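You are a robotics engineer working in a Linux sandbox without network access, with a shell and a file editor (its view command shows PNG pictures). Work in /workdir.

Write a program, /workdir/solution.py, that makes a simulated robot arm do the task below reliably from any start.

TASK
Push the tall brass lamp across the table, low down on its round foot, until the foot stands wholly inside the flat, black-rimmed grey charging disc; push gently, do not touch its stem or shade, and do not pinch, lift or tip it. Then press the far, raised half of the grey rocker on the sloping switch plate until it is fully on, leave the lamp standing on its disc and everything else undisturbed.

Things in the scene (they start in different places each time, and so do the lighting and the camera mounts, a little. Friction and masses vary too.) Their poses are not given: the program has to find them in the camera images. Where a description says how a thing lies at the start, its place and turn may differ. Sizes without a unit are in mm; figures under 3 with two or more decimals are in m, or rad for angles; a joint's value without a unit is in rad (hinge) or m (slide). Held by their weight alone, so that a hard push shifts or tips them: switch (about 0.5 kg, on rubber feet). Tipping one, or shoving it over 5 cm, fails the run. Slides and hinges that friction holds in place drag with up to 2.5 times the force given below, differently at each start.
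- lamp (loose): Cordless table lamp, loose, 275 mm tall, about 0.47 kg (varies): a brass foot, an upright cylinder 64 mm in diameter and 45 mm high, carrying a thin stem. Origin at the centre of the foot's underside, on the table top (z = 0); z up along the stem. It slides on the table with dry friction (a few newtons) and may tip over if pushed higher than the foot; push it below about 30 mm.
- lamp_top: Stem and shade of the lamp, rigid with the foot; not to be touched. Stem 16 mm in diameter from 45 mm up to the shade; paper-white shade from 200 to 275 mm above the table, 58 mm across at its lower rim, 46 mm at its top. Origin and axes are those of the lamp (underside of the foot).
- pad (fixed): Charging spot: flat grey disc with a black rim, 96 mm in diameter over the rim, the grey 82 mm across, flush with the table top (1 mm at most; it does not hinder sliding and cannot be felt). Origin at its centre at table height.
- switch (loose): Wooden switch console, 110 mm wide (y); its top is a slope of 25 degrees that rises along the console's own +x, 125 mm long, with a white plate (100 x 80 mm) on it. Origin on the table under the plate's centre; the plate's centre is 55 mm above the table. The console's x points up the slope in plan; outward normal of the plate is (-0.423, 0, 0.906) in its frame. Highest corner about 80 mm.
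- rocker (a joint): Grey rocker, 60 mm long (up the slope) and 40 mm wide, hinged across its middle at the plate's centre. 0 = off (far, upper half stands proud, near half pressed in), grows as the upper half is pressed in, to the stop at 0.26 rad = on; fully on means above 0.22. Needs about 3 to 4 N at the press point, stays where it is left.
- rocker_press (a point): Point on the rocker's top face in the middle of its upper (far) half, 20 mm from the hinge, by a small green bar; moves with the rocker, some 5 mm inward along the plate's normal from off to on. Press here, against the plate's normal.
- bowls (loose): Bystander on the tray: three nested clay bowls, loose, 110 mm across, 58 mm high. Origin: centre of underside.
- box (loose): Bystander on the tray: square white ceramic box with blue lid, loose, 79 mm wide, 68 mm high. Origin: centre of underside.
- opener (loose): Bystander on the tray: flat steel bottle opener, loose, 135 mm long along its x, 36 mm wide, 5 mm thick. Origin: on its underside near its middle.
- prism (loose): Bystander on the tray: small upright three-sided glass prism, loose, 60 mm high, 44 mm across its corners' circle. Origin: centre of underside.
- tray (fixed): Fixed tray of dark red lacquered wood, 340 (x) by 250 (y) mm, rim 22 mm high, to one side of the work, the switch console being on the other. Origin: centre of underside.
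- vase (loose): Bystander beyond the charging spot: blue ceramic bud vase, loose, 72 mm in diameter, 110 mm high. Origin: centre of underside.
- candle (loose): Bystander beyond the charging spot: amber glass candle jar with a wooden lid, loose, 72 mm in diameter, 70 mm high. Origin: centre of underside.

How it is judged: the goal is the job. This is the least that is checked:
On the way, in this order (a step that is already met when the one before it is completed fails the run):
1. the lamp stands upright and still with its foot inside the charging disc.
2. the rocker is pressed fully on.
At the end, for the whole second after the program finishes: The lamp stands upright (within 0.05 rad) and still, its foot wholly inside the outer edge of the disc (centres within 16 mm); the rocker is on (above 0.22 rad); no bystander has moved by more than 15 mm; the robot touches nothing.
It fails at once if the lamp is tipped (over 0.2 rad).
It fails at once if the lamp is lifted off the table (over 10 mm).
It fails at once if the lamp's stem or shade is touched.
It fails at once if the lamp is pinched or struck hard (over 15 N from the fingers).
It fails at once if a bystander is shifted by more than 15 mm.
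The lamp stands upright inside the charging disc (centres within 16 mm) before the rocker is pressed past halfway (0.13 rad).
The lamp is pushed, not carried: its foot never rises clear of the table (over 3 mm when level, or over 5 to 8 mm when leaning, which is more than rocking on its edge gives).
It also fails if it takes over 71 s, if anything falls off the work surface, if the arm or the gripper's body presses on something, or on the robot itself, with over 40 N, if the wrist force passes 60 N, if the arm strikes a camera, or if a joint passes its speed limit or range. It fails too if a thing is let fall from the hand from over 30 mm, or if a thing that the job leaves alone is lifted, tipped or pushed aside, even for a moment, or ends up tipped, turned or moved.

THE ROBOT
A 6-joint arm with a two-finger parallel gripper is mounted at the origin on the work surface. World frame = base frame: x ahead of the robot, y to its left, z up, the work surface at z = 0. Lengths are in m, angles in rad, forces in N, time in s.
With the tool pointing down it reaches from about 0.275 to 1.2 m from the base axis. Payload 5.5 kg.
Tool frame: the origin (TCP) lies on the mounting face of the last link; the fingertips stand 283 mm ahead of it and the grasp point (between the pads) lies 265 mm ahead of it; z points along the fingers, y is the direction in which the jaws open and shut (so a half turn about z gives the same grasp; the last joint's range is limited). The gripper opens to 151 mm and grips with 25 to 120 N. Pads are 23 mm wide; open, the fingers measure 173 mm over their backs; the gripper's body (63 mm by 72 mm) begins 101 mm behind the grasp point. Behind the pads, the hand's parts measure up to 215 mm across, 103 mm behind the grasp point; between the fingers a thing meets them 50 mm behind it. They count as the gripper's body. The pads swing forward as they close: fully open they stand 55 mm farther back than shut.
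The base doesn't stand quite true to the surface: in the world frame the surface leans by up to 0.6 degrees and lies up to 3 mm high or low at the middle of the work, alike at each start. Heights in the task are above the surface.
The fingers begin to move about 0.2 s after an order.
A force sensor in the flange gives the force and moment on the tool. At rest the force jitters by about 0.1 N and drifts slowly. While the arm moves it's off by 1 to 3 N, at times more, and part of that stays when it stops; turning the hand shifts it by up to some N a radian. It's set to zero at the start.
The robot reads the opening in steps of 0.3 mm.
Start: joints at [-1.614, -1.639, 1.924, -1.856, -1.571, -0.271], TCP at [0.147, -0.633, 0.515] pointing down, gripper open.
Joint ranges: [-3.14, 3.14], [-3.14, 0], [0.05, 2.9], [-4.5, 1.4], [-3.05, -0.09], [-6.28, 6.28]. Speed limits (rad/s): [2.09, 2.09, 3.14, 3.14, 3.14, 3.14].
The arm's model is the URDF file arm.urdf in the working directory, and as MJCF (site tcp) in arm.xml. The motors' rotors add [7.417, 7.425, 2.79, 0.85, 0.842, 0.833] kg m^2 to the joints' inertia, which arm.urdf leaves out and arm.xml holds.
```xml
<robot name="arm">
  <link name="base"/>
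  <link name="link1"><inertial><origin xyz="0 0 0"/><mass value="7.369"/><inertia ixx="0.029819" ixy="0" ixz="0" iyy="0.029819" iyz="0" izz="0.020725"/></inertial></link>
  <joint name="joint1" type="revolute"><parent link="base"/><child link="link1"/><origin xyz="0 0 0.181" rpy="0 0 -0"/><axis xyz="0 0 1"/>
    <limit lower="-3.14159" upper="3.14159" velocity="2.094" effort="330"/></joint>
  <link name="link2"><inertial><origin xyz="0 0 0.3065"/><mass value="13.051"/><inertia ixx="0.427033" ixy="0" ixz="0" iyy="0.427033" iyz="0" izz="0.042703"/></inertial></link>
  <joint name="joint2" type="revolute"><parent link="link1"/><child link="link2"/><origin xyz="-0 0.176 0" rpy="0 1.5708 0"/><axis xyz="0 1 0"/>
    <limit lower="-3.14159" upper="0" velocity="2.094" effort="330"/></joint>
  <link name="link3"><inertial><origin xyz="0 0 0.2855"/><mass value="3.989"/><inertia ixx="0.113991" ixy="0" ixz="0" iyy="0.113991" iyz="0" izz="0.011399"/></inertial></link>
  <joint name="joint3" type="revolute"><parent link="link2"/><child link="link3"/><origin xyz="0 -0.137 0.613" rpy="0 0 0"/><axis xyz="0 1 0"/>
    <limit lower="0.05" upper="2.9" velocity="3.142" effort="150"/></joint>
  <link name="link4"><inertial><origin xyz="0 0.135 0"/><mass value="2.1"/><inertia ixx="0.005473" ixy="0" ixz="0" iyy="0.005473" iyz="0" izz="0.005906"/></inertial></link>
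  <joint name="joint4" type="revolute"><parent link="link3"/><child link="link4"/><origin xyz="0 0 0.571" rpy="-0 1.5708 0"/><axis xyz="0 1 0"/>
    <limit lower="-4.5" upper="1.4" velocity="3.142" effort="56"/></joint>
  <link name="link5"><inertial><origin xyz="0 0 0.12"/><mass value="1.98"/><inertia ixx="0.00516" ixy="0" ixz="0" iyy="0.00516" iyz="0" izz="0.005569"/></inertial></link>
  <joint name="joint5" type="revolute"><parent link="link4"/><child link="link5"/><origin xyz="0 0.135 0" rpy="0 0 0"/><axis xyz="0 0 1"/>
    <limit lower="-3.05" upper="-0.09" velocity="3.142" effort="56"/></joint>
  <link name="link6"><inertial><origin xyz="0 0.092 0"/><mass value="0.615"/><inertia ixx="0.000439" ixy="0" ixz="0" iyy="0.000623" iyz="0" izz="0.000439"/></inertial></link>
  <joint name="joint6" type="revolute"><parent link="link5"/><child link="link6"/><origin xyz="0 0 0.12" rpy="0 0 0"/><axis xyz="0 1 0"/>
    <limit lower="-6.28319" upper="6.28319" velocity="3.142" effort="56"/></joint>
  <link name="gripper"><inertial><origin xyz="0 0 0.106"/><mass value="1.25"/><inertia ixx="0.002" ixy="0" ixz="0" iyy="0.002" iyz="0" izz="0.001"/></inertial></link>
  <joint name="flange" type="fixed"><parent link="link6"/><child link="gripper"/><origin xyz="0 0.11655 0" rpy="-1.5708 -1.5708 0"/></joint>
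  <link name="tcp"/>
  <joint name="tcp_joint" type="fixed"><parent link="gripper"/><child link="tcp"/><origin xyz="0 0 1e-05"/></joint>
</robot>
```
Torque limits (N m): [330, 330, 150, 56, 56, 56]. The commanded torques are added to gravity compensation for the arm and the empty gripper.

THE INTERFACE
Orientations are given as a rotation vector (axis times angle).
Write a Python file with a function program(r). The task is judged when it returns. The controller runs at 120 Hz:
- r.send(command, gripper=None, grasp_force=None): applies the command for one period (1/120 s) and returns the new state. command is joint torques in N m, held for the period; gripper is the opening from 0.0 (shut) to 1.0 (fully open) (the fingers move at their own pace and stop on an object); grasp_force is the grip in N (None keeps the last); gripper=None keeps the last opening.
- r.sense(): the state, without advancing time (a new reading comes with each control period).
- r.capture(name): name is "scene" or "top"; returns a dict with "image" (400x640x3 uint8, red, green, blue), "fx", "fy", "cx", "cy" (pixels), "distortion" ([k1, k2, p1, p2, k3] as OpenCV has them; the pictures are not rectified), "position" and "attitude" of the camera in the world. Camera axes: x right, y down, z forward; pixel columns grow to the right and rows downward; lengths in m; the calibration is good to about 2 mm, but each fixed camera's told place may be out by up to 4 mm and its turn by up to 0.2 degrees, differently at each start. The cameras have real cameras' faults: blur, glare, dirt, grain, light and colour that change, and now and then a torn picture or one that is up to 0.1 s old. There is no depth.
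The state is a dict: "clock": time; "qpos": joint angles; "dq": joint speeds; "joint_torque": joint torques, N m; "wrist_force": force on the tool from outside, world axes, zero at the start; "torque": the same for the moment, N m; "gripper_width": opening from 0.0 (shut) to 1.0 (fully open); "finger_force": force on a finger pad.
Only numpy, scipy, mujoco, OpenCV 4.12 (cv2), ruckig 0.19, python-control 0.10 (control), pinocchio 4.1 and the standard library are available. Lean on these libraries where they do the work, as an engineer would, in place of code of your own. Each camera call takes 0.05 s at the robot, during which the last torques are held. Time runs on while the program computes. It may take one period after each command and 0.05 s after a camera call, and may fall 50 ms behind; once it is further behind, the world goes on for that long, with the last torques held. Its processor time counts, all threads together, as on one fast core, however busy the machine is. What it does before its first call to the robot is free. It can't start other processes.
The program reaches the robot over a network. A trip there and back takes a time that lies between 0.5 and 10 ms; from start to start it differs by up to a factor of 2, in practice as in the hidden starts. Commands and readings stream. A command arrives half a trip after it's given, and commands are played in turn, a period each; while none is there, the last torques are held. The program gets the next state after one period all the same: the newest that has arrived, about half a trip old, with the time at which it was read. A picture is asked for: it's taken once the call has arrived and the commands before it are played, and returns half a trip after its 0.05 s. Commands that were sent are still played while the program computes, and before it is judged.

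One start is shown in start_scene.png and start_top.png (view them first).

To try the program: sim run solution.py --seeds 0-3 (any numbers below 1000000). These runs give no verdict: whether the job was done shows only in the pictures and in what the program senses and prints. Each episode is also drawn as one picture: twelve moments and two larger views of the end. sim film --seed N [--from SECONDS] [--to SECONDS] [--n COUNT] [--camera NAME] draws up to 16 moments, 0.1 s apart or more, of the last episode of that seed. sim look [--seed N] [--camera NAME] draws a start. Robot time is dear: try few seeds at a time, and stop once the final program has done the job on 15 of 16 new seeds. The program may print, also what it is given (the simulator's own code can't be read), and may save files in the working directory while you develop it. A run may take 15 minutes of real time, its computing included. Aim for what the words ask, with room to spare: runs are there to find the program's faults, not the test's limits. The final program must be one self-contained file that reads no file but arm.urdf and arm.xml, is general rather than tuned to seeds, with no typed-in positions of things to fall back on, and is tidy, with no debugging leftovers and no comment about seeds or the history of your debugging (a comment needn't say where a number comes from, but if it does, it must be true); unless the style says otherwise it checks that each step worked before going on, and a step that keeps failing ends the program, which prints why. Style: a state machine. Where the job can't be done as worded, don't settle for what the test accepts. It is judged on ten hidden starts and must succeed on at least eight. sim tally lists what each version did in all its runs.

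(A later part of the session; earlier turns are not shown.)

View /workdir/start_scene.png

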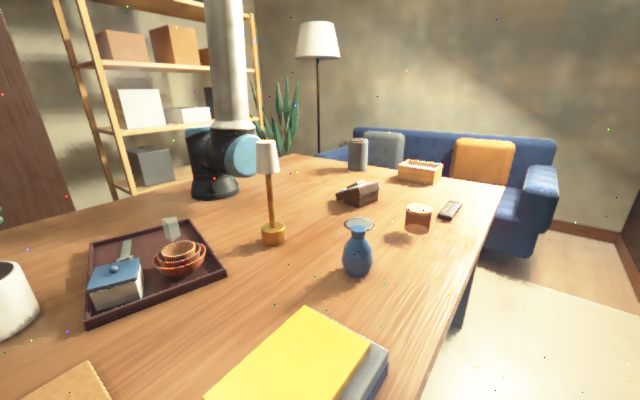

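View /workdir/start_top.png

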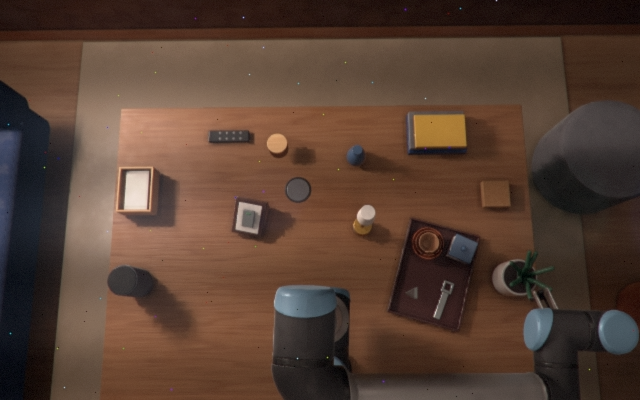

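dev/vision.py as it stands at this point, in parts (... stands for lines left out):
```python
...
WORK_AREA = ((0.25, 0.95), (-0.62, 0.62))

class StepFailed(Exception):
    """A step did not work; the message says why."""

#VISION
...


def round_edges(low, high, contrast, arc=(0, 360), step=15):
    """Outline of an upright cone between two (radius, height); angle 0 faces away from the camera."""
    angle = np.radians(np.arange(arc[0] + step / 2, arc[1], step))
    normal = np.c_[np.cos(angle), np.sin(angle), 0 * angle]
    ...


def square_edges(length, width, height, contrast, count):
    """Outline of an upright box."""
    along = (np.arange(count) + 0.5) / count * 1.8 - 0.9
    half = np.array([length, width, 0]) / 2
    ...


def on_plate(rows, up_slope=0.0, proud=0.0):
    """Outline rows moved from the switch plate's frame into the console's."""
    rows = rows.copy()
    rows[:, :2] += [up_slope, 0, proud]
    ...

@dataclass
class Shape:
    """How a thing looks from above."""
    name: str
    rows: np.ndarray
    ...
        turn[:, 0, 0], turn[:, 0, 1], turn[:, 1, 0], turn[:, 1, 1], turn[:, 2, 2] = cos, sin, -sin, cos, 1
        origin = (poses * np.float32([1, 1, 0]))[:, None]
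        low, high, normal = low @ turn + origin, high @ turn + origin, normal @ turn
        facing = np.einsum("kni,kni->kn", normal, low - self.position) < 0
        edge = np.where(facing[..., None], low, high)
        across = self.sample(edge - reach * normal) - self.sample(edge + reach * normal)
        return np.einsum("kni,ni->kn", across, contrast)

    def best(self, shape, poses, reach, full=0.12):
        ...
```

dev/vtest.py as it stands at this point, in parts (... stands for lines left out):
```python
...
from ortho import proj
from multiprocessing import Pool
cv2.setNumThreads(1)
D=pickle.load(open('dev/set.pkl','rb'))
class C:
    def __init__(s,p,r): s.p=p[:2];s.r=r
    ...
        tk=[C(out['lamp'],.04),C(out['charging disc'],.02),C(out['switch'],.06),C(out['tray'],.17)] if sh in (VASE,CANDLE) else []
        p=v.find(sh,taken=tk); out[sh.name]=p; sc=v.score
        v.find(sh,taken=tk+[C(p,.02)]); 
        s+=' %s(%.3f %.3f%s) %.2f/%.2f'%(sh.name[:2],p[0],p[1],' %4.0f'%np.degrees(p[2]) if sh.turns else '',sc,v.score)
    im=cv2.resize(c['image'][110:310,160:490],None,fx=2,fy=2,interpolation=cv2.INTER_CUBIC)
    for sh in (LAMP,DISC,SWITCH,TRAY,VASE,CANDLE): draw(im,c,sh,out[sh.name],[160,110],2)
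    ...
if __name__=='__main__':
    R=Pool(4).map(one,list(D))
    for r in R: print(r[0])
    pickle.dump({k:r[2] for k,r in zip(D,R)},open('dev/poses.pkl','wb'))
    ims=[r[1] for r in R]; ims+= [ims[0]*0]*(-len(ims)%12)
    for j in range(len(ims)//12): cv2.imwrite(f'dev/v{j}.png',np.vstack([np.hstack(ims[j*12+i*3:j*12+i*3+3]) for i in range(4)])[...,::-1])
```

```bash
cd /workdir; cat > solution.py <<'E'
"""Push the lamp onto its charging disc, then switch the rocker on.

Things are found by matching their outlines in the top camera's picture. The lamp is pushed with
two fingertips, held a little apart, on the back of its foot, so that it centres itself between
them; the hand leans away from the stem and shade. The first push stops short of the disc. As the
hand then knows where it left the lamp, seeing the lamp there gives the camera's offset, which
corrects the last push and the aim at the rocker. The rocker is pressed by feel.

A hand pose is (x, y, z, heading, lean): the point between the fingertips, the direction in which
the hand faces, and how far the fingers point that way from straight down.
"""
from collections import Counter, deque
from dataclasses import dataclass
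from enum import Enum, auto

import cv2
import mujoco
import numpy as np
from ruckig import InputParameter, Ruckig, Synchronization, Trajectory
from scipy.spatial.transform import Rotation

# Robot
PERIOD = 1 / 120
FINGER_REACH = 0.283       # flange to fingertips
WRIST_TO_TIPS = 0.400
SHOULDER_OFFSET = 0.174    # sideways, from the base axis to the wrist
FULL_OPENING = 0.151
PAD_HALF_WIDTH = 0.0115

# Things
FOOT_RADIUS = 0.032
DISC_RADIUS = 0.048
DISC_PLAY = DISC_RADIUS - FOOT_RADIUS
SLOPE = np.radians(25)
PLATE_HEIGHT = 0.055
PRESS_LEVER = 0.020        # hinge to press point
WORK_AREA = ((0.25, 0.95), (-0.62, 0.62))

# Moving about
TRAVEL_HEIGHT = 0.33       # the fingertips pass over the lamp
OUT_OF_VIEW = (0.36, -0.30)
MIN_WRIST_RADIUS = 0.235
BUMP_FORCE = 8.0

# Pushing
PUSH_OPENING = 0.034
PUSH_HEIGHT = 0.014
PUSH_LEAN = np.radians(15)
SEAT = np.sqrt(FOOT_RADIUS**2 - (PUSH_OPENING / 2)**2) + PAD_HALF_WIDTH * np.cos(PUSH_LEAN)
STAND_OFF = 0.016          # gap to the foot when the hand comes down or goes up
LAST_STRETCH = 0.030       # left for after the camera's offset is known, and taken slowly
PUSH_SPEED, SLOW_PUSH_SPEED = 0.040, 0.015
PUSH_FORCE_LIMIT = 7.0
MAX_CAMERA_OFFSET = 0.016
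MAX_PUSHES = 4

# Pressing
PRESS_LEAN = np.radians(8)  # less than the rocker's slope, so the pads' front edge makes the contact
PRESS_STAND_OFF = 0.026
TOUCH_FORCE = 2.0
PRESS_FORCE = 15.0

MAX_FAILURES = 3


class StepFailed(Exception):
    """A step did not work; the message says why."""


def unit(angle):
    return np.stack([np.cos(angle), np.sin(angle)], axis=-1)


# ---------------------------------------------------------------- the arm

def hand_axes(heading, lean):
    return Rotation.from_euler("ZYX", [heading, -lean, np.pi]).as_matrix()


def raised(pose):
    """The upright pose at travel height that has the wrist straight above that of the given pose."""
    heading, lean = pose[3:]
    return np.r_[pose[:2] - WRIST_TO_TIPS * np.sin(lean) * unit(heading), TRAVEL_HEIGHT, heading, 0.0]


def profile(start, goal, speed, acceleration, jerk):
    """Positions, one per period, of a smooth straight move from rest to rest."""
    size = len(start)
    task, trajectory = InputParameter(size), Trajectory(size)
    task.current_position, task.target_position = list(start), list(goal)
    task.max_velocity, task.max_acceleration, task.max_jerk = (
        list(np.broadcast_to(limit, size)) for limit in (speed, acceleration, jerk))
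    task.synchronization = Synchronization.Phase
    Ruckig(size).calculate(task, trajectory)
    for time in np.arange(PERIOD, trajectory.duration + PERIOD, PERIOD):
        yield np.array(trajectory.at_time(min(time, trajectory.duration))[0])


class Arm:
    """Computed-torque control of the arm, with moves that can stop on force."""

    KP, KD, KI = 400.0, 34.0, 2000.0
    JOINT_SPEED = (1.2, 1.2, 1.5, 1.5, 1.5, 1.8)

    def __init__(self, robot):
        self.model = mujoco.MjModel.from_xml_path("arm.xml")
        self.model.opt.gravity[:] = 0  # the robot compensates gravity itself
        self.data = mujoco.MjData(self.model)
        self.robot = robot
        self.state = robot.sense()
        self.q, self.dq, self.integral = np.array(self.state["qpos"]), np.zeros(6), np.zeros(6)
        tips, axes = self.forward(self.q)
        self.pose = np.r_[tips, np.arctan2(axes[1, 0], axes[0, 0]), 0.0]
        self.gripper = None
        self.forces = deque(maxlen=24)
        self.force_zero = np.zeros(3)

    def forward(self, q):
        self.data.qpos[:] = q
        mujoco.mj_kinematics(self.model, self.data)
        site = self.data.site("tcp")
        axes = site.xmat.reshape(3, 3).copy()
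        return site.xpos + FINGER_REACH * axes[:, 2], axes

    def inverse(self, pose, q):
        """Joint angles for a hand pose, by Newton's method from q."""
        wanted, jacobian = hand_axes(*pose[3:]), np.zeros((6, 6))
        for _ in range(40):
            tips, axes = self.forward(q)
            error = np.r_[pose[:3] - tips, Rotation.from_matrix(wanted @ axes.T).as_rotvec()]
            if np.abs(error).max() < 1e-8 and np.all(q == np.clip(q, *self.model.jnt_range.T)):
                return q
            mujoco.mj_comPos(self.model, self.data)
            mujoco.mj_jac(self.model, self.data, jacobian[:3], jacobian[3:], tips, self.model.body("gripper").id)
            change = np.linalg.solve(jacobian, error)
            q = q + change / max(1.0, np.abs(change).max() / 0.3)
        raise StepFailed(f"the arm cannot reach {np.round(pose[:3], 3)}")

    def servo(self, q=None):
        """One control period towards the reference q; without one, the arm holds still."""
        q = self.q if q is None else q
        dq = (q - self.q) / PERIOD
        error = self.q - self.state["qpos"]
        self.integral += error * PERIOD
        self.data.qpos[:], self.data.qvel[:] = q, dq
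        self.data.qacc[:] = (np.clip((dq - self.dq) / PERIOD, -10, 10) + self.KP * error
                             + self.KD * (self.dq - self.state["dq"]) + self.KI * self.integral)
        mujoco.mj_inverse(self.model, self.data)
        self.q, self.dq = q, dq
        self.state = self.robot.send(self.data.qfrc_inverse.copy(), gripper=self.gripper)
        self.forces.append(np.array(self.state["wrist_force"]))

    def wait(self, seconds):
        for _ in range(round(seconds / PERIOD)):
            self.servo()

    def tips(self):
        return self.forward(self.state["qpos"])[0]

    def zero_force(self):
        self.wait(0.25)
        self.force_zero = np.mean(self.forces, axis=0)

    def force(self):
        return np.mean(list(self.forces)[-4:], axis=0) - self.force_zero

    def feels(self, limit):
        """A stop condition for a move."""
        return lambda: np.linalg.norm(self.force()) > limit

    def set_opening(self, opening):
        self.gripper = opening / FULL_OPENING

    def await_fingers(self):
        for _ in range(round(2.0 / PERIOD)):
            if abs(self.state["gripper_width"] - self.gripper) * FULL_OPENING < 0.0015:
                return
            self.servo()
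        raise StepFailed("the fingers did not reach their opening")

    def travel(self, pose):
        """Move in joint space to an upright pose."""
        guess = self.q.copy()
        guess[0] = np.arctan2(pose[1], pose[0]) - np.arcsin(SHOULDER_OFFSET / np.hypot(*pose[:2]))
        guess[5] = guess[0] - pose[3]
        for q in profile(self.q, self.inverse(pose, guess), self.JOINT_SPEED, 3.0, 15.0):
            self.servo(q)
        self.pose = pose

    def slide(self, goal, speed, stop=lambda: False):
        """Move in a straight line; returns whether the goal was reached before `stop` said to halt."""
        start = self.pose
        length = max(np.linalg.norm(goal[:3] - start[:3]), 1e-6)
        for (done,) in profile([0.0], [length], speed, 4 * speed + 0.05, 20 * speed + 1.0):
            if stop():
                return False
            pose = start + (goal - start) * done / length
            self.servo(self.inverse(pose, self.q))
            self.pose = pose
        return True

    def look(self):
        """The top camera's view, from several pictures so that grain and torn ones drop out."""
        shots = []
        for _ in range(5):
            self.wait(0.06)
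            shots.append(self.robot.capture("top"))
            self.state = self.robot.sense()
        return View(shots, self.servo)


# ---------------------------------------------------------------- finding things

# Colour contrasts, as weights on (brightness, yellowness, greenness).
BRIGHTER = np.array([1.0, 0.0, 0.0])
YELLOWER = np.array([0.0, 1.0, 0.0])
GREENER = np.array([0.0, 0.0, 3.0])


def edges(low, high, normal, contrast):
    """Rows of an outline model: a point at the bottom and at the top of a wall, the wall's
    outward normal, and how the colour inside the outline differs from that outside."""
    return np.stack(np.broadcast_arrays(low, high, normal, contrast), axis=1)


def round_edges(low, high, contrast, arc=(0, 360)):
    """Outline of an upright cone between two (radius, height); angle 0 faces away from the camera."""
    angle = np.radians(np.arange(arc[0] + 7.5, arc[1], 15))
    normal = np.c_[unit(angle), 0 * angle]
    return edges(*(radius * normal + [0, 0, z] for radius, z in (low, high)), normal, contrast)


def square_edges(length, width, height, contrast, count):
    """Outline of an upright box."""
    along = (np.arange(count) + 0.5) / count * 1.9 - 0.95
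    half = np.array([length, width, 0]) / 2
    sides = []
    for x, y in ((1, 0), (0, 1), (-1, 0), (0, -1)):
        low = ([x, y, 0] + np.outer(along, [-y, x, 0])) * half
        sides.append(edges(low, low + [0, 0, height], [x, y, 0], contrast))
    return np.vstack(sides)


def on_plate(rows, proud=0.0):
    """Outline rows moved from the switch plate's frame into the console's."""
    rows = rows.copy()
    rows[:, :2, 2] += proud
    rows[:, :3] = rows[:, :3] @ Rotation.from_euler("y", -SLOPE).as_matrix().T
    rows[:, :2, 2] += PLATE_HEIGHT
    return rows


@dataclass
class Shape:
    """How a thing looks from above."""
    name: str
    rows: np.ndarray
    min_score: float
    grid: float = 0.006    # spacing of the coarse search
    headings: tuple = ()   # headings to try; none for a round thing


SHADE = (0.029, 0.200), (0.023, 0.275)
FOOT = (FOOT_RADIUS, 0.0), (FOOT_RADIUS, 0.045)
LAMP = Shape("lamp", np.vstack([
    round_edges(*SHADE, BRIGHTER, (-105, 105)),
    round_edges(*SHADE, -YELLOWER, (60, 300)),
    round_edges(*FOOT, YELLOWER, (75, 285)),
    round_edges(FOOT[1], FOOT[1], GREENER + BRIGHTER / 2, (75, 285))]), 0.45)
DISC = Shape("charging disc", np.vstack([
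    round_edges((DISC_RADIUS, 0), (DISC_RADIUS, 0), -BRIGHTER - YELLOWER),
    round_edges((0.041, 0), (0.041, 0), BRIGHTER)]), 0.3, grid=0.004)
SWITCH = Shape("switch", np.vstack([
    on_plate(square_edges(0.100, 0.080, 0, BRIGHTER, 6)),
    on_plate(square_edges(0.060, 0.040, 0, -BRIGHTER, 3), proud=0.005)]), 0.6,
    grid=0.008, headings=tuple(np.radians(np.arange(-180, 180, 15))))
TRAY = Shape("tray", square_edges(0.340, 0.250, 0.022, -BRIGHTER / 2 - YELLOWER, 12), 0.5,
             grid=0.014, headings=tuple(np.radians(np.arange(-90, 90, 6))))
VASE = Shape("vase", round_edges((0.034, 0.035), (0.030, 0.060), -YELLOWER / 3), 0.3)
CANDLE = Shape("candle", round_edges((0.036, 0.070), (0.036, 0.070), BRIGHTER / 2 + GREENER / 2), 0.4)


@dataclass
class Sighting:
    place: np.ndarray
    heading: float
    score: float


def around(place, reach):
    return [(value - reach, value + reach) for value in place]


class View:
    """A camera's view, in which shapes are searched for. What is found is masked out,
    so that it is not mistaken for the edge of something that it hides."""

    def __init__(self, shots, keep_control):
        self.keep_control = keep_control  # called between pieces of work, lest the arm drift
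        self.camera = shots[-1]
        self.position = np.asarray(self.camera["position"], np.float32)
        self.axes = Rotation.from_rotvec(self.camera["attitude"]).as_matrix().astype(np.float32)
        strips = []
        for strip in np.array_split(np.stack([shot["image"] for shot in shots]), 8, axis=1):
            keep_control()
            strips.append(np.median(strip, axis=0))
        image = cv2.GaussianBlur(np.vstack(strips).astype(np.float32), (0, 0), 0.6)
        mix = np.array([[1 / 3, 1 / 3, 1 / 3], [1, 0, -1], [-0.6, 1, -0.4]], np.float32)
        self.colour = cv2.transform(np.log(image + 8), mix)

    def project(self, points):
        """Pixel columns and rows of world points."""
        camera = self.camera
        local = (points - self.position) @ self.axes
        x, y = local[..., 0] / local[..., 2], local[..., 1] / local[..., 2]
        k1, k2, p1, p2, k3 = map(float, camera["distortion"])
        r2 = x * x + y * y
        radial = 1 + r2 * (k1 + r2 * (k2 + r2 * k3))
        u = camera["fx"] * (x * radial + 2 * p1 * x * y + p2 * (r2 + 2 * x * x)) + camera["cx"]
        v = camera["fy"] * (y * radial + 2 * p2 * x * y + p1 * (r2 + 2 * y * y)) + camera["cy"]
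        return u.astype(np.float32), v.astype(np.float32)

    def sample(self, points):
        return cv2.remap(self.colour, *self.project(points), cv2.INTER_LINEAR, borderMode=cv2.BORDER_REPLICATE)

    def outline(self, shape, poses):
        """For each pose (x, y, heading), the points and normals of the shape's outline as seen from here."""
        poses = poses.astype(np.float32)
        sight = poses[:, :2] - self.position[:2]
        cos, sin = unit(poses[:, 2] if shape.headings else np.arctan2(sight[:, 1], sight[:, 0])).T
        turn = np.zeros((len(poses), 3, 3), np.float32)
        turn[:, 0, 0], turn[:, 0, 1], turn[:, 1, 0], turn[:, 1, 1], turn[:, 2, 2] = cos, sin, -sin, cos, 1
        origin = (poses * np.float32([1, 1, 0]))[:, None]
        low, high, normal = (shape.rows[:, column].astype(np.float32) @ turn for column in range(3))
        facing = np.einsum("kni,kni->kn", normal, low + origin - self.position) < 0
        return np.where(facing[..., None], low, high) + origin, normal

    def best(self, shape, poses, reach, full_contrast):
        """The best of the poses and its score, comparing colours `reach` to either side of the outline."""
        scores = []
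        for piece in np.array_split(poses, 1 + len(poses) * len(shape.rows) // 80000):
            self.keep_control()
            edge, normal = self.outline(shape, piece)
            across = self.sample(edge - reach * normal) - self.sample(edge + reach * normal)
            contrast = np.einsum("kni,ni->kn", across, shape.rows[:, 3].astype(np.float32))
            scores.append(np.nan_to_num(np.tanh(contrast / full_contrast)).mean(axis=1))
        scores = np.concatenate(scores)
        return poses[scores.argmax()], scores.max()

    def find(self, shape, area=WORK_AREA):
        """Search the area for the shape, coarse to fine."""
        def lattice(*ranges):
            return np.unique(np.stack(np.meshgrid(*ranges), axis=-1).reshape(-1, 3), axis=0)

        xs, ys = (np.arange(*limits, shape.grid) for limits in area)
        pose, _ = self.best(shape, lattice(xs, ys, shape.headings or 0.0), shape.grid, 0.12)
        turn = shape.headings[1] - shape.headings[0] if shape.headings else 0.0
        steps = lattice(*np.outer([shape.grid, shape.grid, turn], np.linspace(-1, 1, 7)))
        for scale in (1.0, 0.4, 0.15):
            pose, _ = self.best(shape, pose + scale * steps, max(0.003, scale * shape.grid / 2), 0.5)
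        _, score = self.best(shape, pose[None], 0.004, 0.12)
        if score < shape.min_score:
            raise StepFailed(f"cannot find the {shape.name} (best match {score:.2f})")
        self.mask(shape, pose)
        return Sighting(pose[:2], pose[2], score)

    def mask(self, shape, pose):
        edge, normal = self.outline(shape, pose[None])
        pixels = np.stack(self.project(edge[0] + 0.002 * normal[0]), axis=-1)
        hidden = np.zeros(self.colour.shape[:2], np.uint8)
        cv2.fillConvexPoly(hidden, cv2.convexHull(np.round(pixels).astype(np.int32)), 1)
        self.colour[hidden > 0] = np.nan


# ---------------------------------------------------------------- planning the pushes

@dataclass
class Obstacle:
    """An upright block with rounded corners, standing on the table."""
    seen: Sighting
    height: float
    half_size: tuple = (0.0, 0.0)
    radius: float = 0.0

    def distance(self, places, z):
        """Signed distance from points given by their places in plan and their heights."""
        cos, sin = unit(self.seen.heading)
        beyond = np.abs((places - self.seen.place) @ [[cos, -sin], [sin, cos]]) - self.half_size
        beside = outside(beyond[..., 0], beyond[..., 1]) - self.radius
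        return outside(beside, z - self.height)


def outside(a, b):
    """Signed distance from the corner a <= 0, b <= 0."""
    return np.hypot(np.maximum(a, 0), np.maximum(b, 0)) + np.minimum(np.maximum(a, b), 0)


def hand_hull():
    """Points on the lower part of the pushing hand: (ahead, to the left, up) from the fingertips."""
    sections = ((0.0, 0.012, 0.027), (0.025, 0.012, 0.029), (0.042, 0.024, 0.049),
                (0.080, 0.024, 0.048), (0.120, 0.032, 0.044))  # distance back, half depth, half width
    points = [(x, y, -back) for back, depth, width in sections
              for x in (-depth, depth) for y in np.linspace(-width, width, 5)]
    return points @ hand_axes(0.0, PUSH_LEAN).T


def pushing_pose(lamp, heading, gap=0.0):
    """The hand pose behind a lamp that stands at the given place."""
    return np.r_[lamp - (SEAT + gap) * unit(heading), PUSH_HEIGHT, heading, PUSH_LEAN]


class Planner:
    """Chooses straight pushes that keep the lamp's foot and the hand clear of the obstacles."""

    WANTED_ROOM = 0.016
    LEAST_HAND_ROOM = 0.006
    LEAST_FOOT_ROOM = -0.002
    HULL = hand_hull()

    def __init__(self, obstacles, keep_control):
        self.obstacles = obstacles
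        self.keep_control = keep_control

    def room(self, places, z=-1.0):
        return np.min([obstacle.distance(places, z) for obstacle in self.obstacles], axis=0)

    def aim(self, disc):
        """Where to leave the lamp: the disc's centre, or as near to it as an obstacle allows."""
        ticks = np.linspace(-DISC_PLAY, DISC_PLAY, 65)
        shifts = np.stack(np.meshgrid(ticks, ticks), axis=-1).reshape(-1, 2)
        inside = DISC_PLAY - np.linalg.norm(shifts, axis=1)
        merit = np.minimum(inside, 2 * (self.room(disc + shifts) - FOOT_RADIUS) + 0.004)
        if merit.max() <= 0:
            raise StepFailed("an obstacle leaves no room for the lamp on the disc")
        return disc + shifts[merit.argmax()]

    def cost(self, start, end):
        """Length of a push plus a charge for tight passages; infinite if it does not fit."""
        self.keep_control()
        length = np.linalg.norm(end - start)
        ahead = (end - start) / length
        along = np.linspace(0, length, 2 + int(length / 0.008))
        foot = self.room(start + np.outer(along, ahead)) - FOOT_RADIUS
        tips = start + np.outer(np.r_[-STAND_OFF, along] - SEAT, ahead)
        hull = tips[:, None] + self.HULL[:, :2] @ [ahead, [-ahead[1], ahead[0]]]
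        hand = self.room(hull, PUSH_HEIGHT + self.HULL[:, 2]).min()
        wrist = np.linalg.norm(tips - WRIST_TO_TIPS * np.sin(PUSH_LEAN) * ahead, axis=1).min()
        if hand < self.LEAST_HAND_ROOM or foot.min() < min(self.LEAST_FOOT_ROOM, foot[0]) or wrist < MIN_WRIST_RADIUS:
            return np.inf
        wanted = np.minimum(foot[0] + 0.3 * along, foot[-1] + 0.3 * (length - along)).clip(max=self.WANTED_ROOM)
        return length + 30 * (max(0, (wanted - foot).max()) + max(0, self.WANTED_ROOM - hand))

    def next_stop(self, lamp, goal):
        """Where to push the lamp next: to the goal, or to a point from which the goal is easier to reach."""
        detour_charge = 0.12
        stop, least = goal, self.cost(lamp, goal)
        ring = unit(np.radians(np.arange(0, 360, 15)))
        vias = np.vstack([centre + radius * ring for centre in (lamp, goal) for radius in (0.04, 0.07, 0.11)])
        for via in vias[self.room(vias) > FOOT_RADIUS + self.WANTED_ROOM]:
            legs = np.linalg.norm(via - [lamp, goal], axis=1)
            if legs.min() > LAST_STRETCH and detour_charge + legs.sum() < least:
                cost = detour_charge + self.cost(lamp, via) + self.cost(via, goal)
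                if cost < least:
                    stop, least = via, cost
        if least == np.inf:
            raise StepFailed("there is no room to push the lamp to the disc")
        return stop


# ---------------------------------------------------------------- the job

class State(Enum):
    SURVEY = auto()
    PLAN_PUSH = auto()
    REACH_FOOT = auto()
    PUSH = auto()
    CHECK_LAMP = auto()
    REACH_ROCKER = auto()
    PRESS = auto()
    DONE = auto()


class Job:
    """The state machine. Each step returns the next state, or raises StepFailed.
    Places are kept as the camera sees them; adding `offset` gives them as the arm finds them."""

    def __init__(self, robot):
        self.arm = Arm(robot)
        self.offset = np.zeros(2)
        self.offset_known = False
        self.pushes = 0
        self.lamp = self.disc = self.switch = self.planner = None
        self.goal = self.stop = self.heading = None
        self.left_at = None   # where the hand left the lamp, until that has been checked
        self.way_back = None  # pose to back off to before rising, while the hand is down

    def run(self):
        steps = {  # state: (step, state to go on from if it fails)
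            State.SURVEY: (self.survey, State.SURVEY),
            State.PLAN_PUSH: (self.plan_push, State.SURVEY),
            State.REACH_FOOT: (self.reach_foot, State.SURVEY),
            State.PUSH: (self.push, State.CHECK_LAMP),
            State.CHECK_LAMP: (self.check_lamp, State.CHECK_LAMP),
            State.REACH_ROCKER: (self.reach_rocker, State.CHECK_LAMP),
            State.PRESS: (self.press, State.CHECK_LAMP),
        }
        state, failures = State.SURVEY, Counter()
        while state is not State.DONE:
            step, fallback = steps[state]
            try:
                state = step()
            except StepFailed as reason:
                self.report(f"{state.name} failed: {reason}")
                self.withdraw()
                failures[state] += 1
                if failures[state] == MAX_FAILURES:
                    self.report(f"giving up, as {state.name} keeps failing: {reason}")
                    break
                state = fallback
        self.arm.wait(0.3)

    def report(self, message):
        print(f"{self.arm.state['clock']:5.1f} s  {message}")

    def look(self):
        """A view of the table with the arm out of the way."""
        if self.arm.pose[1] > OUT_OF_VIEW[1]:
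            self.arm.travel(np.r_[OUT_OF_VIEW, TRAVEL_HEIGHT, self.arm.pose[3], 0.0])
        return self.arm.look()

    def come_down(self, pose, opening):
        """Bring the hand over a pose and lower it there, the last part slowly and by feel."""
        arm, above = self.arm, raised(pose)
        arm.set_opening(opening)
        if arm.pose[2] < TRAVEL_HEIGHT - 0.001:
            arm.travel(raised(arm.pose))
        arm.travel(above)
        arm.await_fingers()
        self.way_back = pose + 0.15 * (above - pose)
        arm.slide(self.way_back, 0.30)
        arm.zero_force()
        if not arm.slide(pose, 0.05, arm.feels(BUMP_FORCE)):
            raise StepFailed("the hand met something on its way down")
        self.way_back = pose
        arm.zero_force()

    def withdraw(self):
        if self.way_back is not None:
            self.arm.slide(self.way_back, 0.05)
            self.arm.slide(raised(self.arm.pose), 0.30)
            self.way_back = None

    def survey(self):
        view = self.look()
        self.lamp, self.switch, tray, self.disc, vase, candle = (
            view.find(shape) for shape in (LAMP, SWITCH, TRAY, DISC, VASE, CANDLE))
        self.planner = Planner([
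            Obstacle(tray, 0.022, half_size=(0.170, 0.125)),
            Obstacle(tray, 0.080, half_size=(0.155, 0.110)),  # the things on it
            Obstacle(self.switch, 0.080, half_size=(0.060, 0.055)),
            Obstacle(vase, 0.110, radius=0.036),
            Obstacle(candle, 0.070, radius=0.036)], self.arm.servo)
        self.report(f"lamp at {self.lamp.place.round(3)}, disc at {self.disc.place.round(3)}, "
                    f"switch at {self.switch.place.round(3)}")
        return State.PLAN_PUSH

    def plan_push(self):
        if self.pushes == MAX_PUSHES:
            raise StepFailed(f"the lamp is not on the disc after {MAX_PUSHES} pushes")
        lamp, self.goal = self.lamp.place, self.planner.aim(self.disc.place)
        self.stop = self.planner.next_stop(lamp, self.goal)
        way = self.stop - lamp
        self.heading = np.arctan2(way[1], way[0])
        if self.stop is self.goal and not self.offset_known:
            self.stop = self.goal - min(LAST_STRETCH, np.linalg.norm(way) / 2) * unit(self.heading)
        return State.REACH_FOOT

    def reach_foot(self):
        self.come_down(pushing_pose(self.lamp.place + self.offset, self.heading, STAND_OFF), PUSH_OPENING)
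        return State.PUSH

    def push(self):
        arm, ahead = self.arm, np.r_[unit(self.heading), 0, 0, 0]
        self.pushes += 1
        end = pushing_pose(self.stop + self.offset, self.heading)
        slow_from = end - LAST_STRETCH * ahead if self.stop is self.goal else end
        start, blocked = arm.pose, arm.feels(PUSH_FORCE_LIMIT)
        free = (slow_from - start) @ ahead <= 0 or arm.slide(slow_from, PUSH_SPEED, blocked)
        free = free and arm.slide(end, SLOW_PUSH_SPEED, blocked)
        self.way_back = arm.pose - min(STAND_OFF, (arm.pose - start) @ ahead) * ahead
        if not free:
            raise StepFailed("the lamp is blocked")
        arm.wait(0.1)
        self.left_at = arm.tips()[:2] + SEAT * unit(self.heading)
        self.withdraw()
        return State.CHECK_LAMP

    def check_lamp(self):
        view = self.look()
        left_at, self.left_at = self.left_at, None
        self.lamp = view.find(LAMP)
        self.switch = view.find(SWITCH, around(self.switch.place, 0.03))
        if left_at is not None:
            offset = left_at - self.lamp.place
            if np.linalg.norm(offset) > MAX_CAMERA_OFFSET:
                raise StepFailed("the lamp is not where the hand left it")
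            self.offset, self.offset_known = offset, True
        miss = np.linalg.norm(self.lamp.place - self.disc.place)
        self.report(f"lamp {miss * 1000:.1f} mm from the disc's centre, camera offset {(self.offset * 1000).round(1)} mm")
        allowed = min(np.linalg.norm(self.goal - self.disc.place) + 0.007, DISC_PLAY - 0.002)
        return State.REACH_ROCKER if miss <= allowed else State.PLAN_PUSH

    def plate_axes(self):
        """Directions up the switch plate's slope and out of it."""
        axes = Rotation.from_euler("ZY", [self.switch.heading, -SLOPE]).as_matrix()
        return axes[:, 0], axes[:, 2]

    def reach_rocker(self):
        up_slope, normal = self.plate_axes()
        centre = np.r_[self.switch.place + self.offset, PLATE_HEIGHT]
        edge = centre + PRESS_LEVER * up_slope + PRESS_STAND_OFF * normal
        tips = edge - PAD_HALF_WIDTH * hand_axes(self.switch.heading, PRESS_LEAN)[:, 0]
        self.come_down(np.r_[tips, self.switch.heading, PRESS_LEAN], 0.0)
        return State.PRESS

    def press(self):
        arm, normal = self.arm, self.plate_axes()[1]
        start = arm.pose
        deepest = start - (PRESS_STAND_OFF + 0.006) * np.r_[normal, 0, 0]
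        trace = []

        def pressed():
            trace.append(((start[:3] - arm.tips()) @ normal, arm.force() @ normal))
            return trace[-1][1] > PRESS_FORCE

        arm.slide(deepest, 0.005, pressed)
        self.trace = np.array(trace)
        self.withdraw()
        return State.DONE


def program(r):
    Job(r).run()
E
cat > dev/vtest.py <<'E'
import sys,pickle,time; sys.path[:0]=['dev','.']
from solution import *
import solution as S
from multiprocessing import Pool
cv2.setNumThreads(1)
D=pickle.load(open('dev/set.pkl','rb'))
SH=(LAMP,SWITCH,TRAY,DISC,VASE,CANDLE)
def one(k):
    c=D[k]; t=time.process_time(); n=[0]
    def tick(): n[0]+=1
    v=View([c],tick); out={}; s=k.ljust(3)
    for sh in SH:
        sh.min_score=-1
        p=out[sh.name]=v.find(sh); keep=v.colour.copy(); n0=n[0]; t-=0
        p2=v.find(sh); v.colour=keep; n[0]=n0
        s+=' %s(%.3f %.3f%s) %.2f/%.2f'%(sh.name[:2],*p.place,' %4.0f'%np.degrees(p.heading) if sh.headings else '',p.score,p2.score)
    im=cv2.resize(c['image'][110:310,160:490],None,fx=4,fy=4,interpolation=cv2.INTER_CUBIC)
    for sh in SH:
        p=out[sh.name]; e,_=v.outline(sh,np.r_[p.place,p.heading][None])
        for u in (np.stack(v.project(e[0]),-1)-[160,110]+.5)*4-.5: cv2.circle(im,(int(round(u[0])),int(round(u[1]))),1,(0,255,0),-1)
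    cv2.imwrite(f'dev/ov/{k}.png',im[...,::-1])
    return s+' ticks %d'%n[0],out
if __name__=='__main__':
    K=sys.argv[1:] or list(D)
    R=Pool(4).map(one,K)
    for r in R: print(r[0])
    if not sys.argv[1:]: pickle.dump({k:r[1] for k,r in zip(K,R)},open('dev/poses.pkl','wb'))
E
mkdir -p dev/ov; OMP_NUM_THREADS=1 python dev/vtest.py
python - <<'E'
import cv2,numpy as np
S={12:(290,195),22:(305,200),28:(285,225),30:(315,190),38:(365,190),20:(350,195),11:(315,195),37:(325,190),23:(310,185),39:(300,195),36:(320,190),9:(310,190)}
ims=[]
for s,(u,v) in S.items():
    u-=160;v-=110
    i=cv2.resize(cv2.imread(f'/workdir/dev/ov/{s}.png')[4*v-160:4*v+160,4*u-160:4*u+160],None,fx=1.5,fy=1.5)
    cv2.putText(i,str(s),(3,14),0,.5,(255,255,255)); ims.append(i)
cv2.imwrite('/workdir/dev/a.png',np.vstack([np.hstack(ims[i*4:i*4+4]) for i in range(3)]))
E
```

View /workdir/dev/a.png

```text
g0  la(0.521 -0.069) 0.78/0.60 sw(0.493 0.391    6) 0.93/0.72 tr(0.546 -0.282    2) 0.97/0.38 ch(0.657 0.047) 1.00/0.54 va(0.784 -0.147) 0.91/0.53 ca(0.795 0.113) 0.97/0.58 ticks 328
g1  la(0.563 0.084) 0.88/0.37 sw(0.515 -0.270    1) 0.99/0.70 tr(0.581 0.409   -8) 0.91/0.28 ch(0.632 -0.006) 0.99/0.54 va(0.778 0.178) 0.67/0.42 ca(0.785 -0.137) 0.99/0.55 ticks 328
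g2  la(0.442 0.018) 0.84/0.45 sw(0.478 -0.259    4) 0.96/0.80 tr(0.352 0.416   10) 0.91/0.36 ch(0.626 -0.017) 1.00/0.49 va(0.767 -0.143) 0.86/0.48 ca(0.739 0.178) 0.98/0.60 ticks 328
g3  la(0.469 0.060) 0.78/0.45 sw(0.453 -0.257    6) 0.96/0.68 tr(0.547 0.402   -2) 0.90/0.39 ch(0.664 0.084) 0.85/0.59 va(0.721 -0.129) 0.89/0.42 ca(0.732 0.168) 0.91/0.59 ticks 328
4   la(0.483 -0.076) 0.89/0.52 sw(0.521 0.423   13) 0.94/0.69 tr(0.525 -0.269    1) 0.95/0.44 ch(0.658 -0.024) 0.99/0.51 va(0.772 -0.143) 0.89/0.47 ca(0.762 0.149) 0.94/0.58 ticks 328
5   la(0.584 0.052) 0.88/0.41 sw(0.367 0.402   10) 0.99/0.73 tr(0.432 -0.265    8) 0.91/0.37 ch(0.634 -0.023) 0.82/0.55 va(0.788 0.110) 0.74/0.39 ca(0.807 -0.148) 0.98/0.48 ticks 328
6   la(0.565 0.075) 0.80/0.49 sw(0.524 -0.287   -9) 0.99/0.74 tr(0.409 0.406    9) 0.94/0.38 ch(0.673 0.030) 0.83/0.54 va(0.736 0.147) 0.89/0.54 ca(0.804 -0.140) 0.96/0.64 ticks 328
7   la(0.531 0.124) 0.89/0.47 sw(0.626 0.340  -24) 0.99/0.65 tr(0.387 -0.314  -18) 0.95/0.37 ch(0.643 0.076) 0.95/0.65 va(0.749 -0.166) 0.87/0.46 ca(0.791 0.102) 0.99/0.57 ticks 328
8   la(0.450 0.080) 0.87/0.53 sw(0.395 -0.358  -21) 0.98/0.71 tr(0.531 0.303   -9) 0.94/0.28 ch(0.672 -0.021) 1.00/0.47 va(0.786 0.133) 0.89/0.48 ca(0.756 -0.144) 0.98/0.63 ticks 328
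9   la(0.617 0.031) 0.88/0.39 sw(0.477 -0.339    6) 0.98/0.64 tr(0.433 0.334   12) 0.85/0.36 ch(0.664 0.084) 0.62/0.55 va(0.786 -0.094) 0.81/0.42 ca(0.740 0.138) 0.96/0.57 ticks 328
10  la(0.506 -0.061) 0.89/0.48 sw(0.401 -0.293   -3) 0.99/0.67 tr(0.588 0.351  -10) 0.93/0.36 ch(0.654 -0.073) 0.97/0.51 va(0.759 -0.108) 0.86/0.49 ca(0.783 0.151) 0.97/0.61 ticks 328
11  la(0.567 0.049) 0.64/0.39 sw(0.421 -0.289  -19) 0.93/0.56 tr(0.563 0.379  -17) 0.76/0.41 ch(0.744 -0.090) 0.59/0.50 va(0.760 0.110) 0.61/0.33 ca(0.804 -0.481) 0.50/0.45 ticks 328
12  la(0.575 0.124) 0.89/0.48 sw(0.606 -0.347  -14) 0.97/0.75 tr(0.528 0.350    4) 0.94/0.35 ch(0.648 -0.055) 0.99/0.57 va(0.800 0.199) 0.78/0.53 ca(0.811 -0.171) 0.96/0.59 ticks 328
13  la(0.424 0.083) 0.88/0.54 sw(0.383 0.343    0) 0.95/0.59 tr(0.529 -0.347   10) 0.93/0.33 ch(0.633 0.090) 0.99/0.62 va(0.751 0.136) 0.74/0.43 ca(0.736 -0.140) 0.98/0.53 ticks 328
14  la(0.552 -0.074) 0.93/0.45 sw(0.445 -0.442    9) 0.97/0.70 tr(0.463 0.226    1) 0.85/0.36 ch(0.662 0.010) 1.00/0.58 va(0.805 0.100) 0.78/0.41 ca(0.769 -0.125) 0.96/0.55 ticks 328
15  la(0.466 -0.063) 0.90/0.51 sw(0.509 0.375   -5) 0.99/0.72 tr(0.363 -0.287  -18) 0.97/0.39 ch(0.657 -0.071) 0.99/0.58 va(0.739 -0.158) 0.84/0.42 ca(0.761 0.161) 0.96/0.49 ticks 328
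16  la(0.502 0.055) 0.83/0.46 sw(0.665 0.278  -22) 0.97/0.73 tr(0.521 -0.384   -8) 0.97/0.37 ch(0.663 -0.094) 1.00/0.57 va(0.795 -0.146) 0.83/0.43 ca(0.757 0.158) 0.96/0.55 ticks 328
17  la(0.473 -0.025) 0.88/0.44 sw(0.511 -0.345   -7) 0.93/0.71 tr(0.485 0.349    6) 0.88/0.39 ch(0.640 -0.022) 1.00/0.50 va(0.733 0.108) 0.89/0.40 ca(0.752 -0.190) 0.98/0.61 ticks 328
18  la(0.536 0.084) 0.92/0.43 sw(0.465 -0.272   -5) 0.98/0.68 tr(0.432 0.389    5) 0.88/0.34 ch(0.679 0.013) 1.00/0.53 va(0.808 -0.079) 0.83/0.49 ca(0.768 0.106) 0.95/0.52 ticks 328
19  la(0.487 -0.043) 0.83/0.48 sw(0.418 0.380   19) 0.95/0.73 tr(0.457 -0.294    5) 0.98/0.30 ch(0.643 0.043) 0.98/0.61 va(0.769 0.159) 0.85/0.46 ca(0.725 -0.109) 0.95/0.58 ticks 328
20  la(0.461 0.027) 0.87/0.55 sw(0.423 0.459   11) 0.92/0.75 tr(0.445 -0.235    4) 0.93/0.38 ch(0.648 -0.085) 0.91/0.53 va(0.756 0.109) 0.86/0.41 ca(0.758 -0.145) 0.97/0.58 ticks 328
21  la(0.526 -0.004) 0.90/0.47 sw(0.560 0.375  -29) 0.99/0.63 tr(0.383 -0.280  -16) 0.98/0.36 ch(0.659 0.098) 0.99/0.61 va(0.743 -0.128) 0.89/0.49 ca(0.772 0.160) 0.95/0.60 ticks 328
22  la(0.532 0.074) 0.89/0.68 sw(0.509 -0.412    6) 0.98/0.78 tr(0.534 0.254    0) 0.82/0.38 ch(0.775 -0.095) 0.53/0.52 va(0.787 0.157) 0.50/0.39 ca(0.261 0.124) 0.64/0.51 ticks 328
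23  la(0.579 0.077) 0.84/0.58 sw(0.610 -0.354   17) 0.99/0.71 tr(0.356 0.295   19) 0.85/0.36 ch(0.660 0.071) 0.56/0.50 va(0.783 -0.128) 0.72/0.52 ca(0.745 0.159) 0.98/0.53 ticks 328
24  la(0.480 -0.085) 0.83/0.54 sw(0.408 -0.429    4) 0.99/0.71 tr(0.413 0.245    0) 0.92/0.36 ch(0.656 0.014) 1.00/0.48 va(0.790 0.138) 0.90/0.59 ca(0.792 -0.136) 0.98/0.48 ticks 328
25  la(0.444 0.008) 0.87/0.51 sw(0.575 0.323   -7) 0.90/0.76 tr(0.389 -0.324  -18) 0.96/0.34 ch(0.630 -0.061) 1.00/0.56 va(0.756 -0.104) 0.83/0.41 ca(0.732 0.176) 0.97/0.57 ticks 328
26  la(0.445 -0.095) 0.88/0.45 sw(0.593 -0.391    5) 0.99/0.66 tr(0.526 0.266    2) 0.94/0.40 ch(0.670 0.010) 1.00/0.60 va(0.776 -0.129) 0.86/0.45 ca(0.808 0.129) 0.96/0.58 ticks 328
27  la(0.455 0.042) 0.75/0.53 sw(0.504 -0.380  -11) 0.95/0.79 tr(0.584 0.276   -9) 0.97/0.35 ch(0.674 0.060) 1.00/0.49 va(0.745 -0.151) 0.89/0.50 ca(0.814 0.101) 0.96/0.64 ticks 328
28  la(0.437 0.151) 0.82/0.45 sw(0.431 0.269   -4) 0.93/0.58 tr(0.453 -0.399    6) 0.98/0.40 ch(0.632 -0.033) 1.00/0.60 va(0.817 0.155) 0.88/0.47 ca(0.764 -0.152) 0.96/0.60 ticks 328
29  la(0.551 0.014) 0.82/0.47 sw(0.422 -0.327    9) 0.99/0.60 tr(0.408 0.322    1) 0.97/0.36 ch(0.635 -0.094) 1.00/0.43 va(0.754 -0.127) 0.92/0.56 ca(0.800 0.166) 0.94/0.58 ticks 328
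30  la(0.427 -0.091) 0.85/0.62 sw(0.446 -0.412  -21) 0.97/0.70 tr(0.546 0.245  -12) 0.90/0.38 ch(0.670 0.074) 0.67/0.55 va(0.771 -0.151) 0.88/0.53 ca(0.786 0.159) 0.96/0.59 ticks 328
31  la(0.623 -0.166) 0.94/0.45 sw(0.382 -0.309  -14) 0.86/0.59 tr(0.526 0.359  -17) 0.86/0.38 ch(0.661 -0.091) 0.93/0.54 va(0.786 0.146) 0.84/0.36 ca(0.757 -0.140) 0.99/0.63 ticks 328
32  la(0.573 -0.041) 0.79/0.42 sw(0.432 0.310    1) 0.89/0.65 tr(0.519 -0.374    8) 0.96/0.38 ch(0.662 0.094) 0.97/0.64 va(0.758 0.106) 0.78/0.39 ca(0.748 -0.093) 0.96/0.59 ticks 328
33  la(0.494 0.047) 0.82/0.49 sw(0.434 0.386   -7) 0.99/0.72 tr(0.442 -0.296   -1) 0.99/0.37 ch(0.658 -0.026) 1.00/0.59 va(0.781 0.200) 0.91/0.53 ca(0.792 -0.129) 0.97/0.59 ticks 328
34  la(0.420 0.074) 0.82/0.50 sw(0.374 0.402   25) 0.98/0.73 tr(0.487 -0.258   14) 0.97/0.38 ch(0.653 0.058) 0.99/0.52 va(0.806 0.109) 0.88/0.52 ca(0.746 -0.133) 0.97/0.66 ticks 328
35  la(0.496 -0.097) 0.93/0.44 sw(0.422 -0.404    3) 0.99/0.60 tr(0.554 0.255  -11) 0.97/0.37 ch(0.634 -0.100) 0.96/0.60 va(0.752 -0.119) 0.88/0.47 ca(0.804 0.137) 0.95/0.57 ticks 328
36  la(0.575 -0.004) 0.86/0.38 sw(0.550 0.379   -7) 0.94/0.70 tr(0.496 -0.287   -3) 0.97/0.31 ch(0.663 0.003) 0.64/0.57 va(0.773 0.163) 0.64/0.42 ca(0.793 -0.100) 0.97/0.59 ticks 328
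37  la(0.615 0.042) 0.89/0.49 sw(0.385 -0.302    2) 0.98/0.72 tr(0.455 0.370   -8) 0.95/0.36 ch(0.645 -0.008) 0.61/0.57 va(0.761 0.132) 0.87/0.46 ca(0.791 -0.153) 0.96/0.63 ticks 328
38  la(0.425 -0.070) 0.84/0.51 sw(0.371 0.397    1) 0.92/0.73 tr(0.507 -0.259   13) 0.94/0.24 ch(0.677 -0.091) 0.81/0.59 va(0.747 -0.181) 0.91/0.53 ca(0.745 0.181) 0.97/0.57 ticks 328
39  la(0.547 0.109) 0.69/0.40 sw(0.453 -0.305    4) 0.94/0.68 tr(0.485 0.390   -7) 0.93/0.41 ch(0.657 0.058) 0.83/0.51 va(0.780 0.123) 0.76/0.41 ca(0.781 -0.117) 0.89/0.59 ticks 328
```

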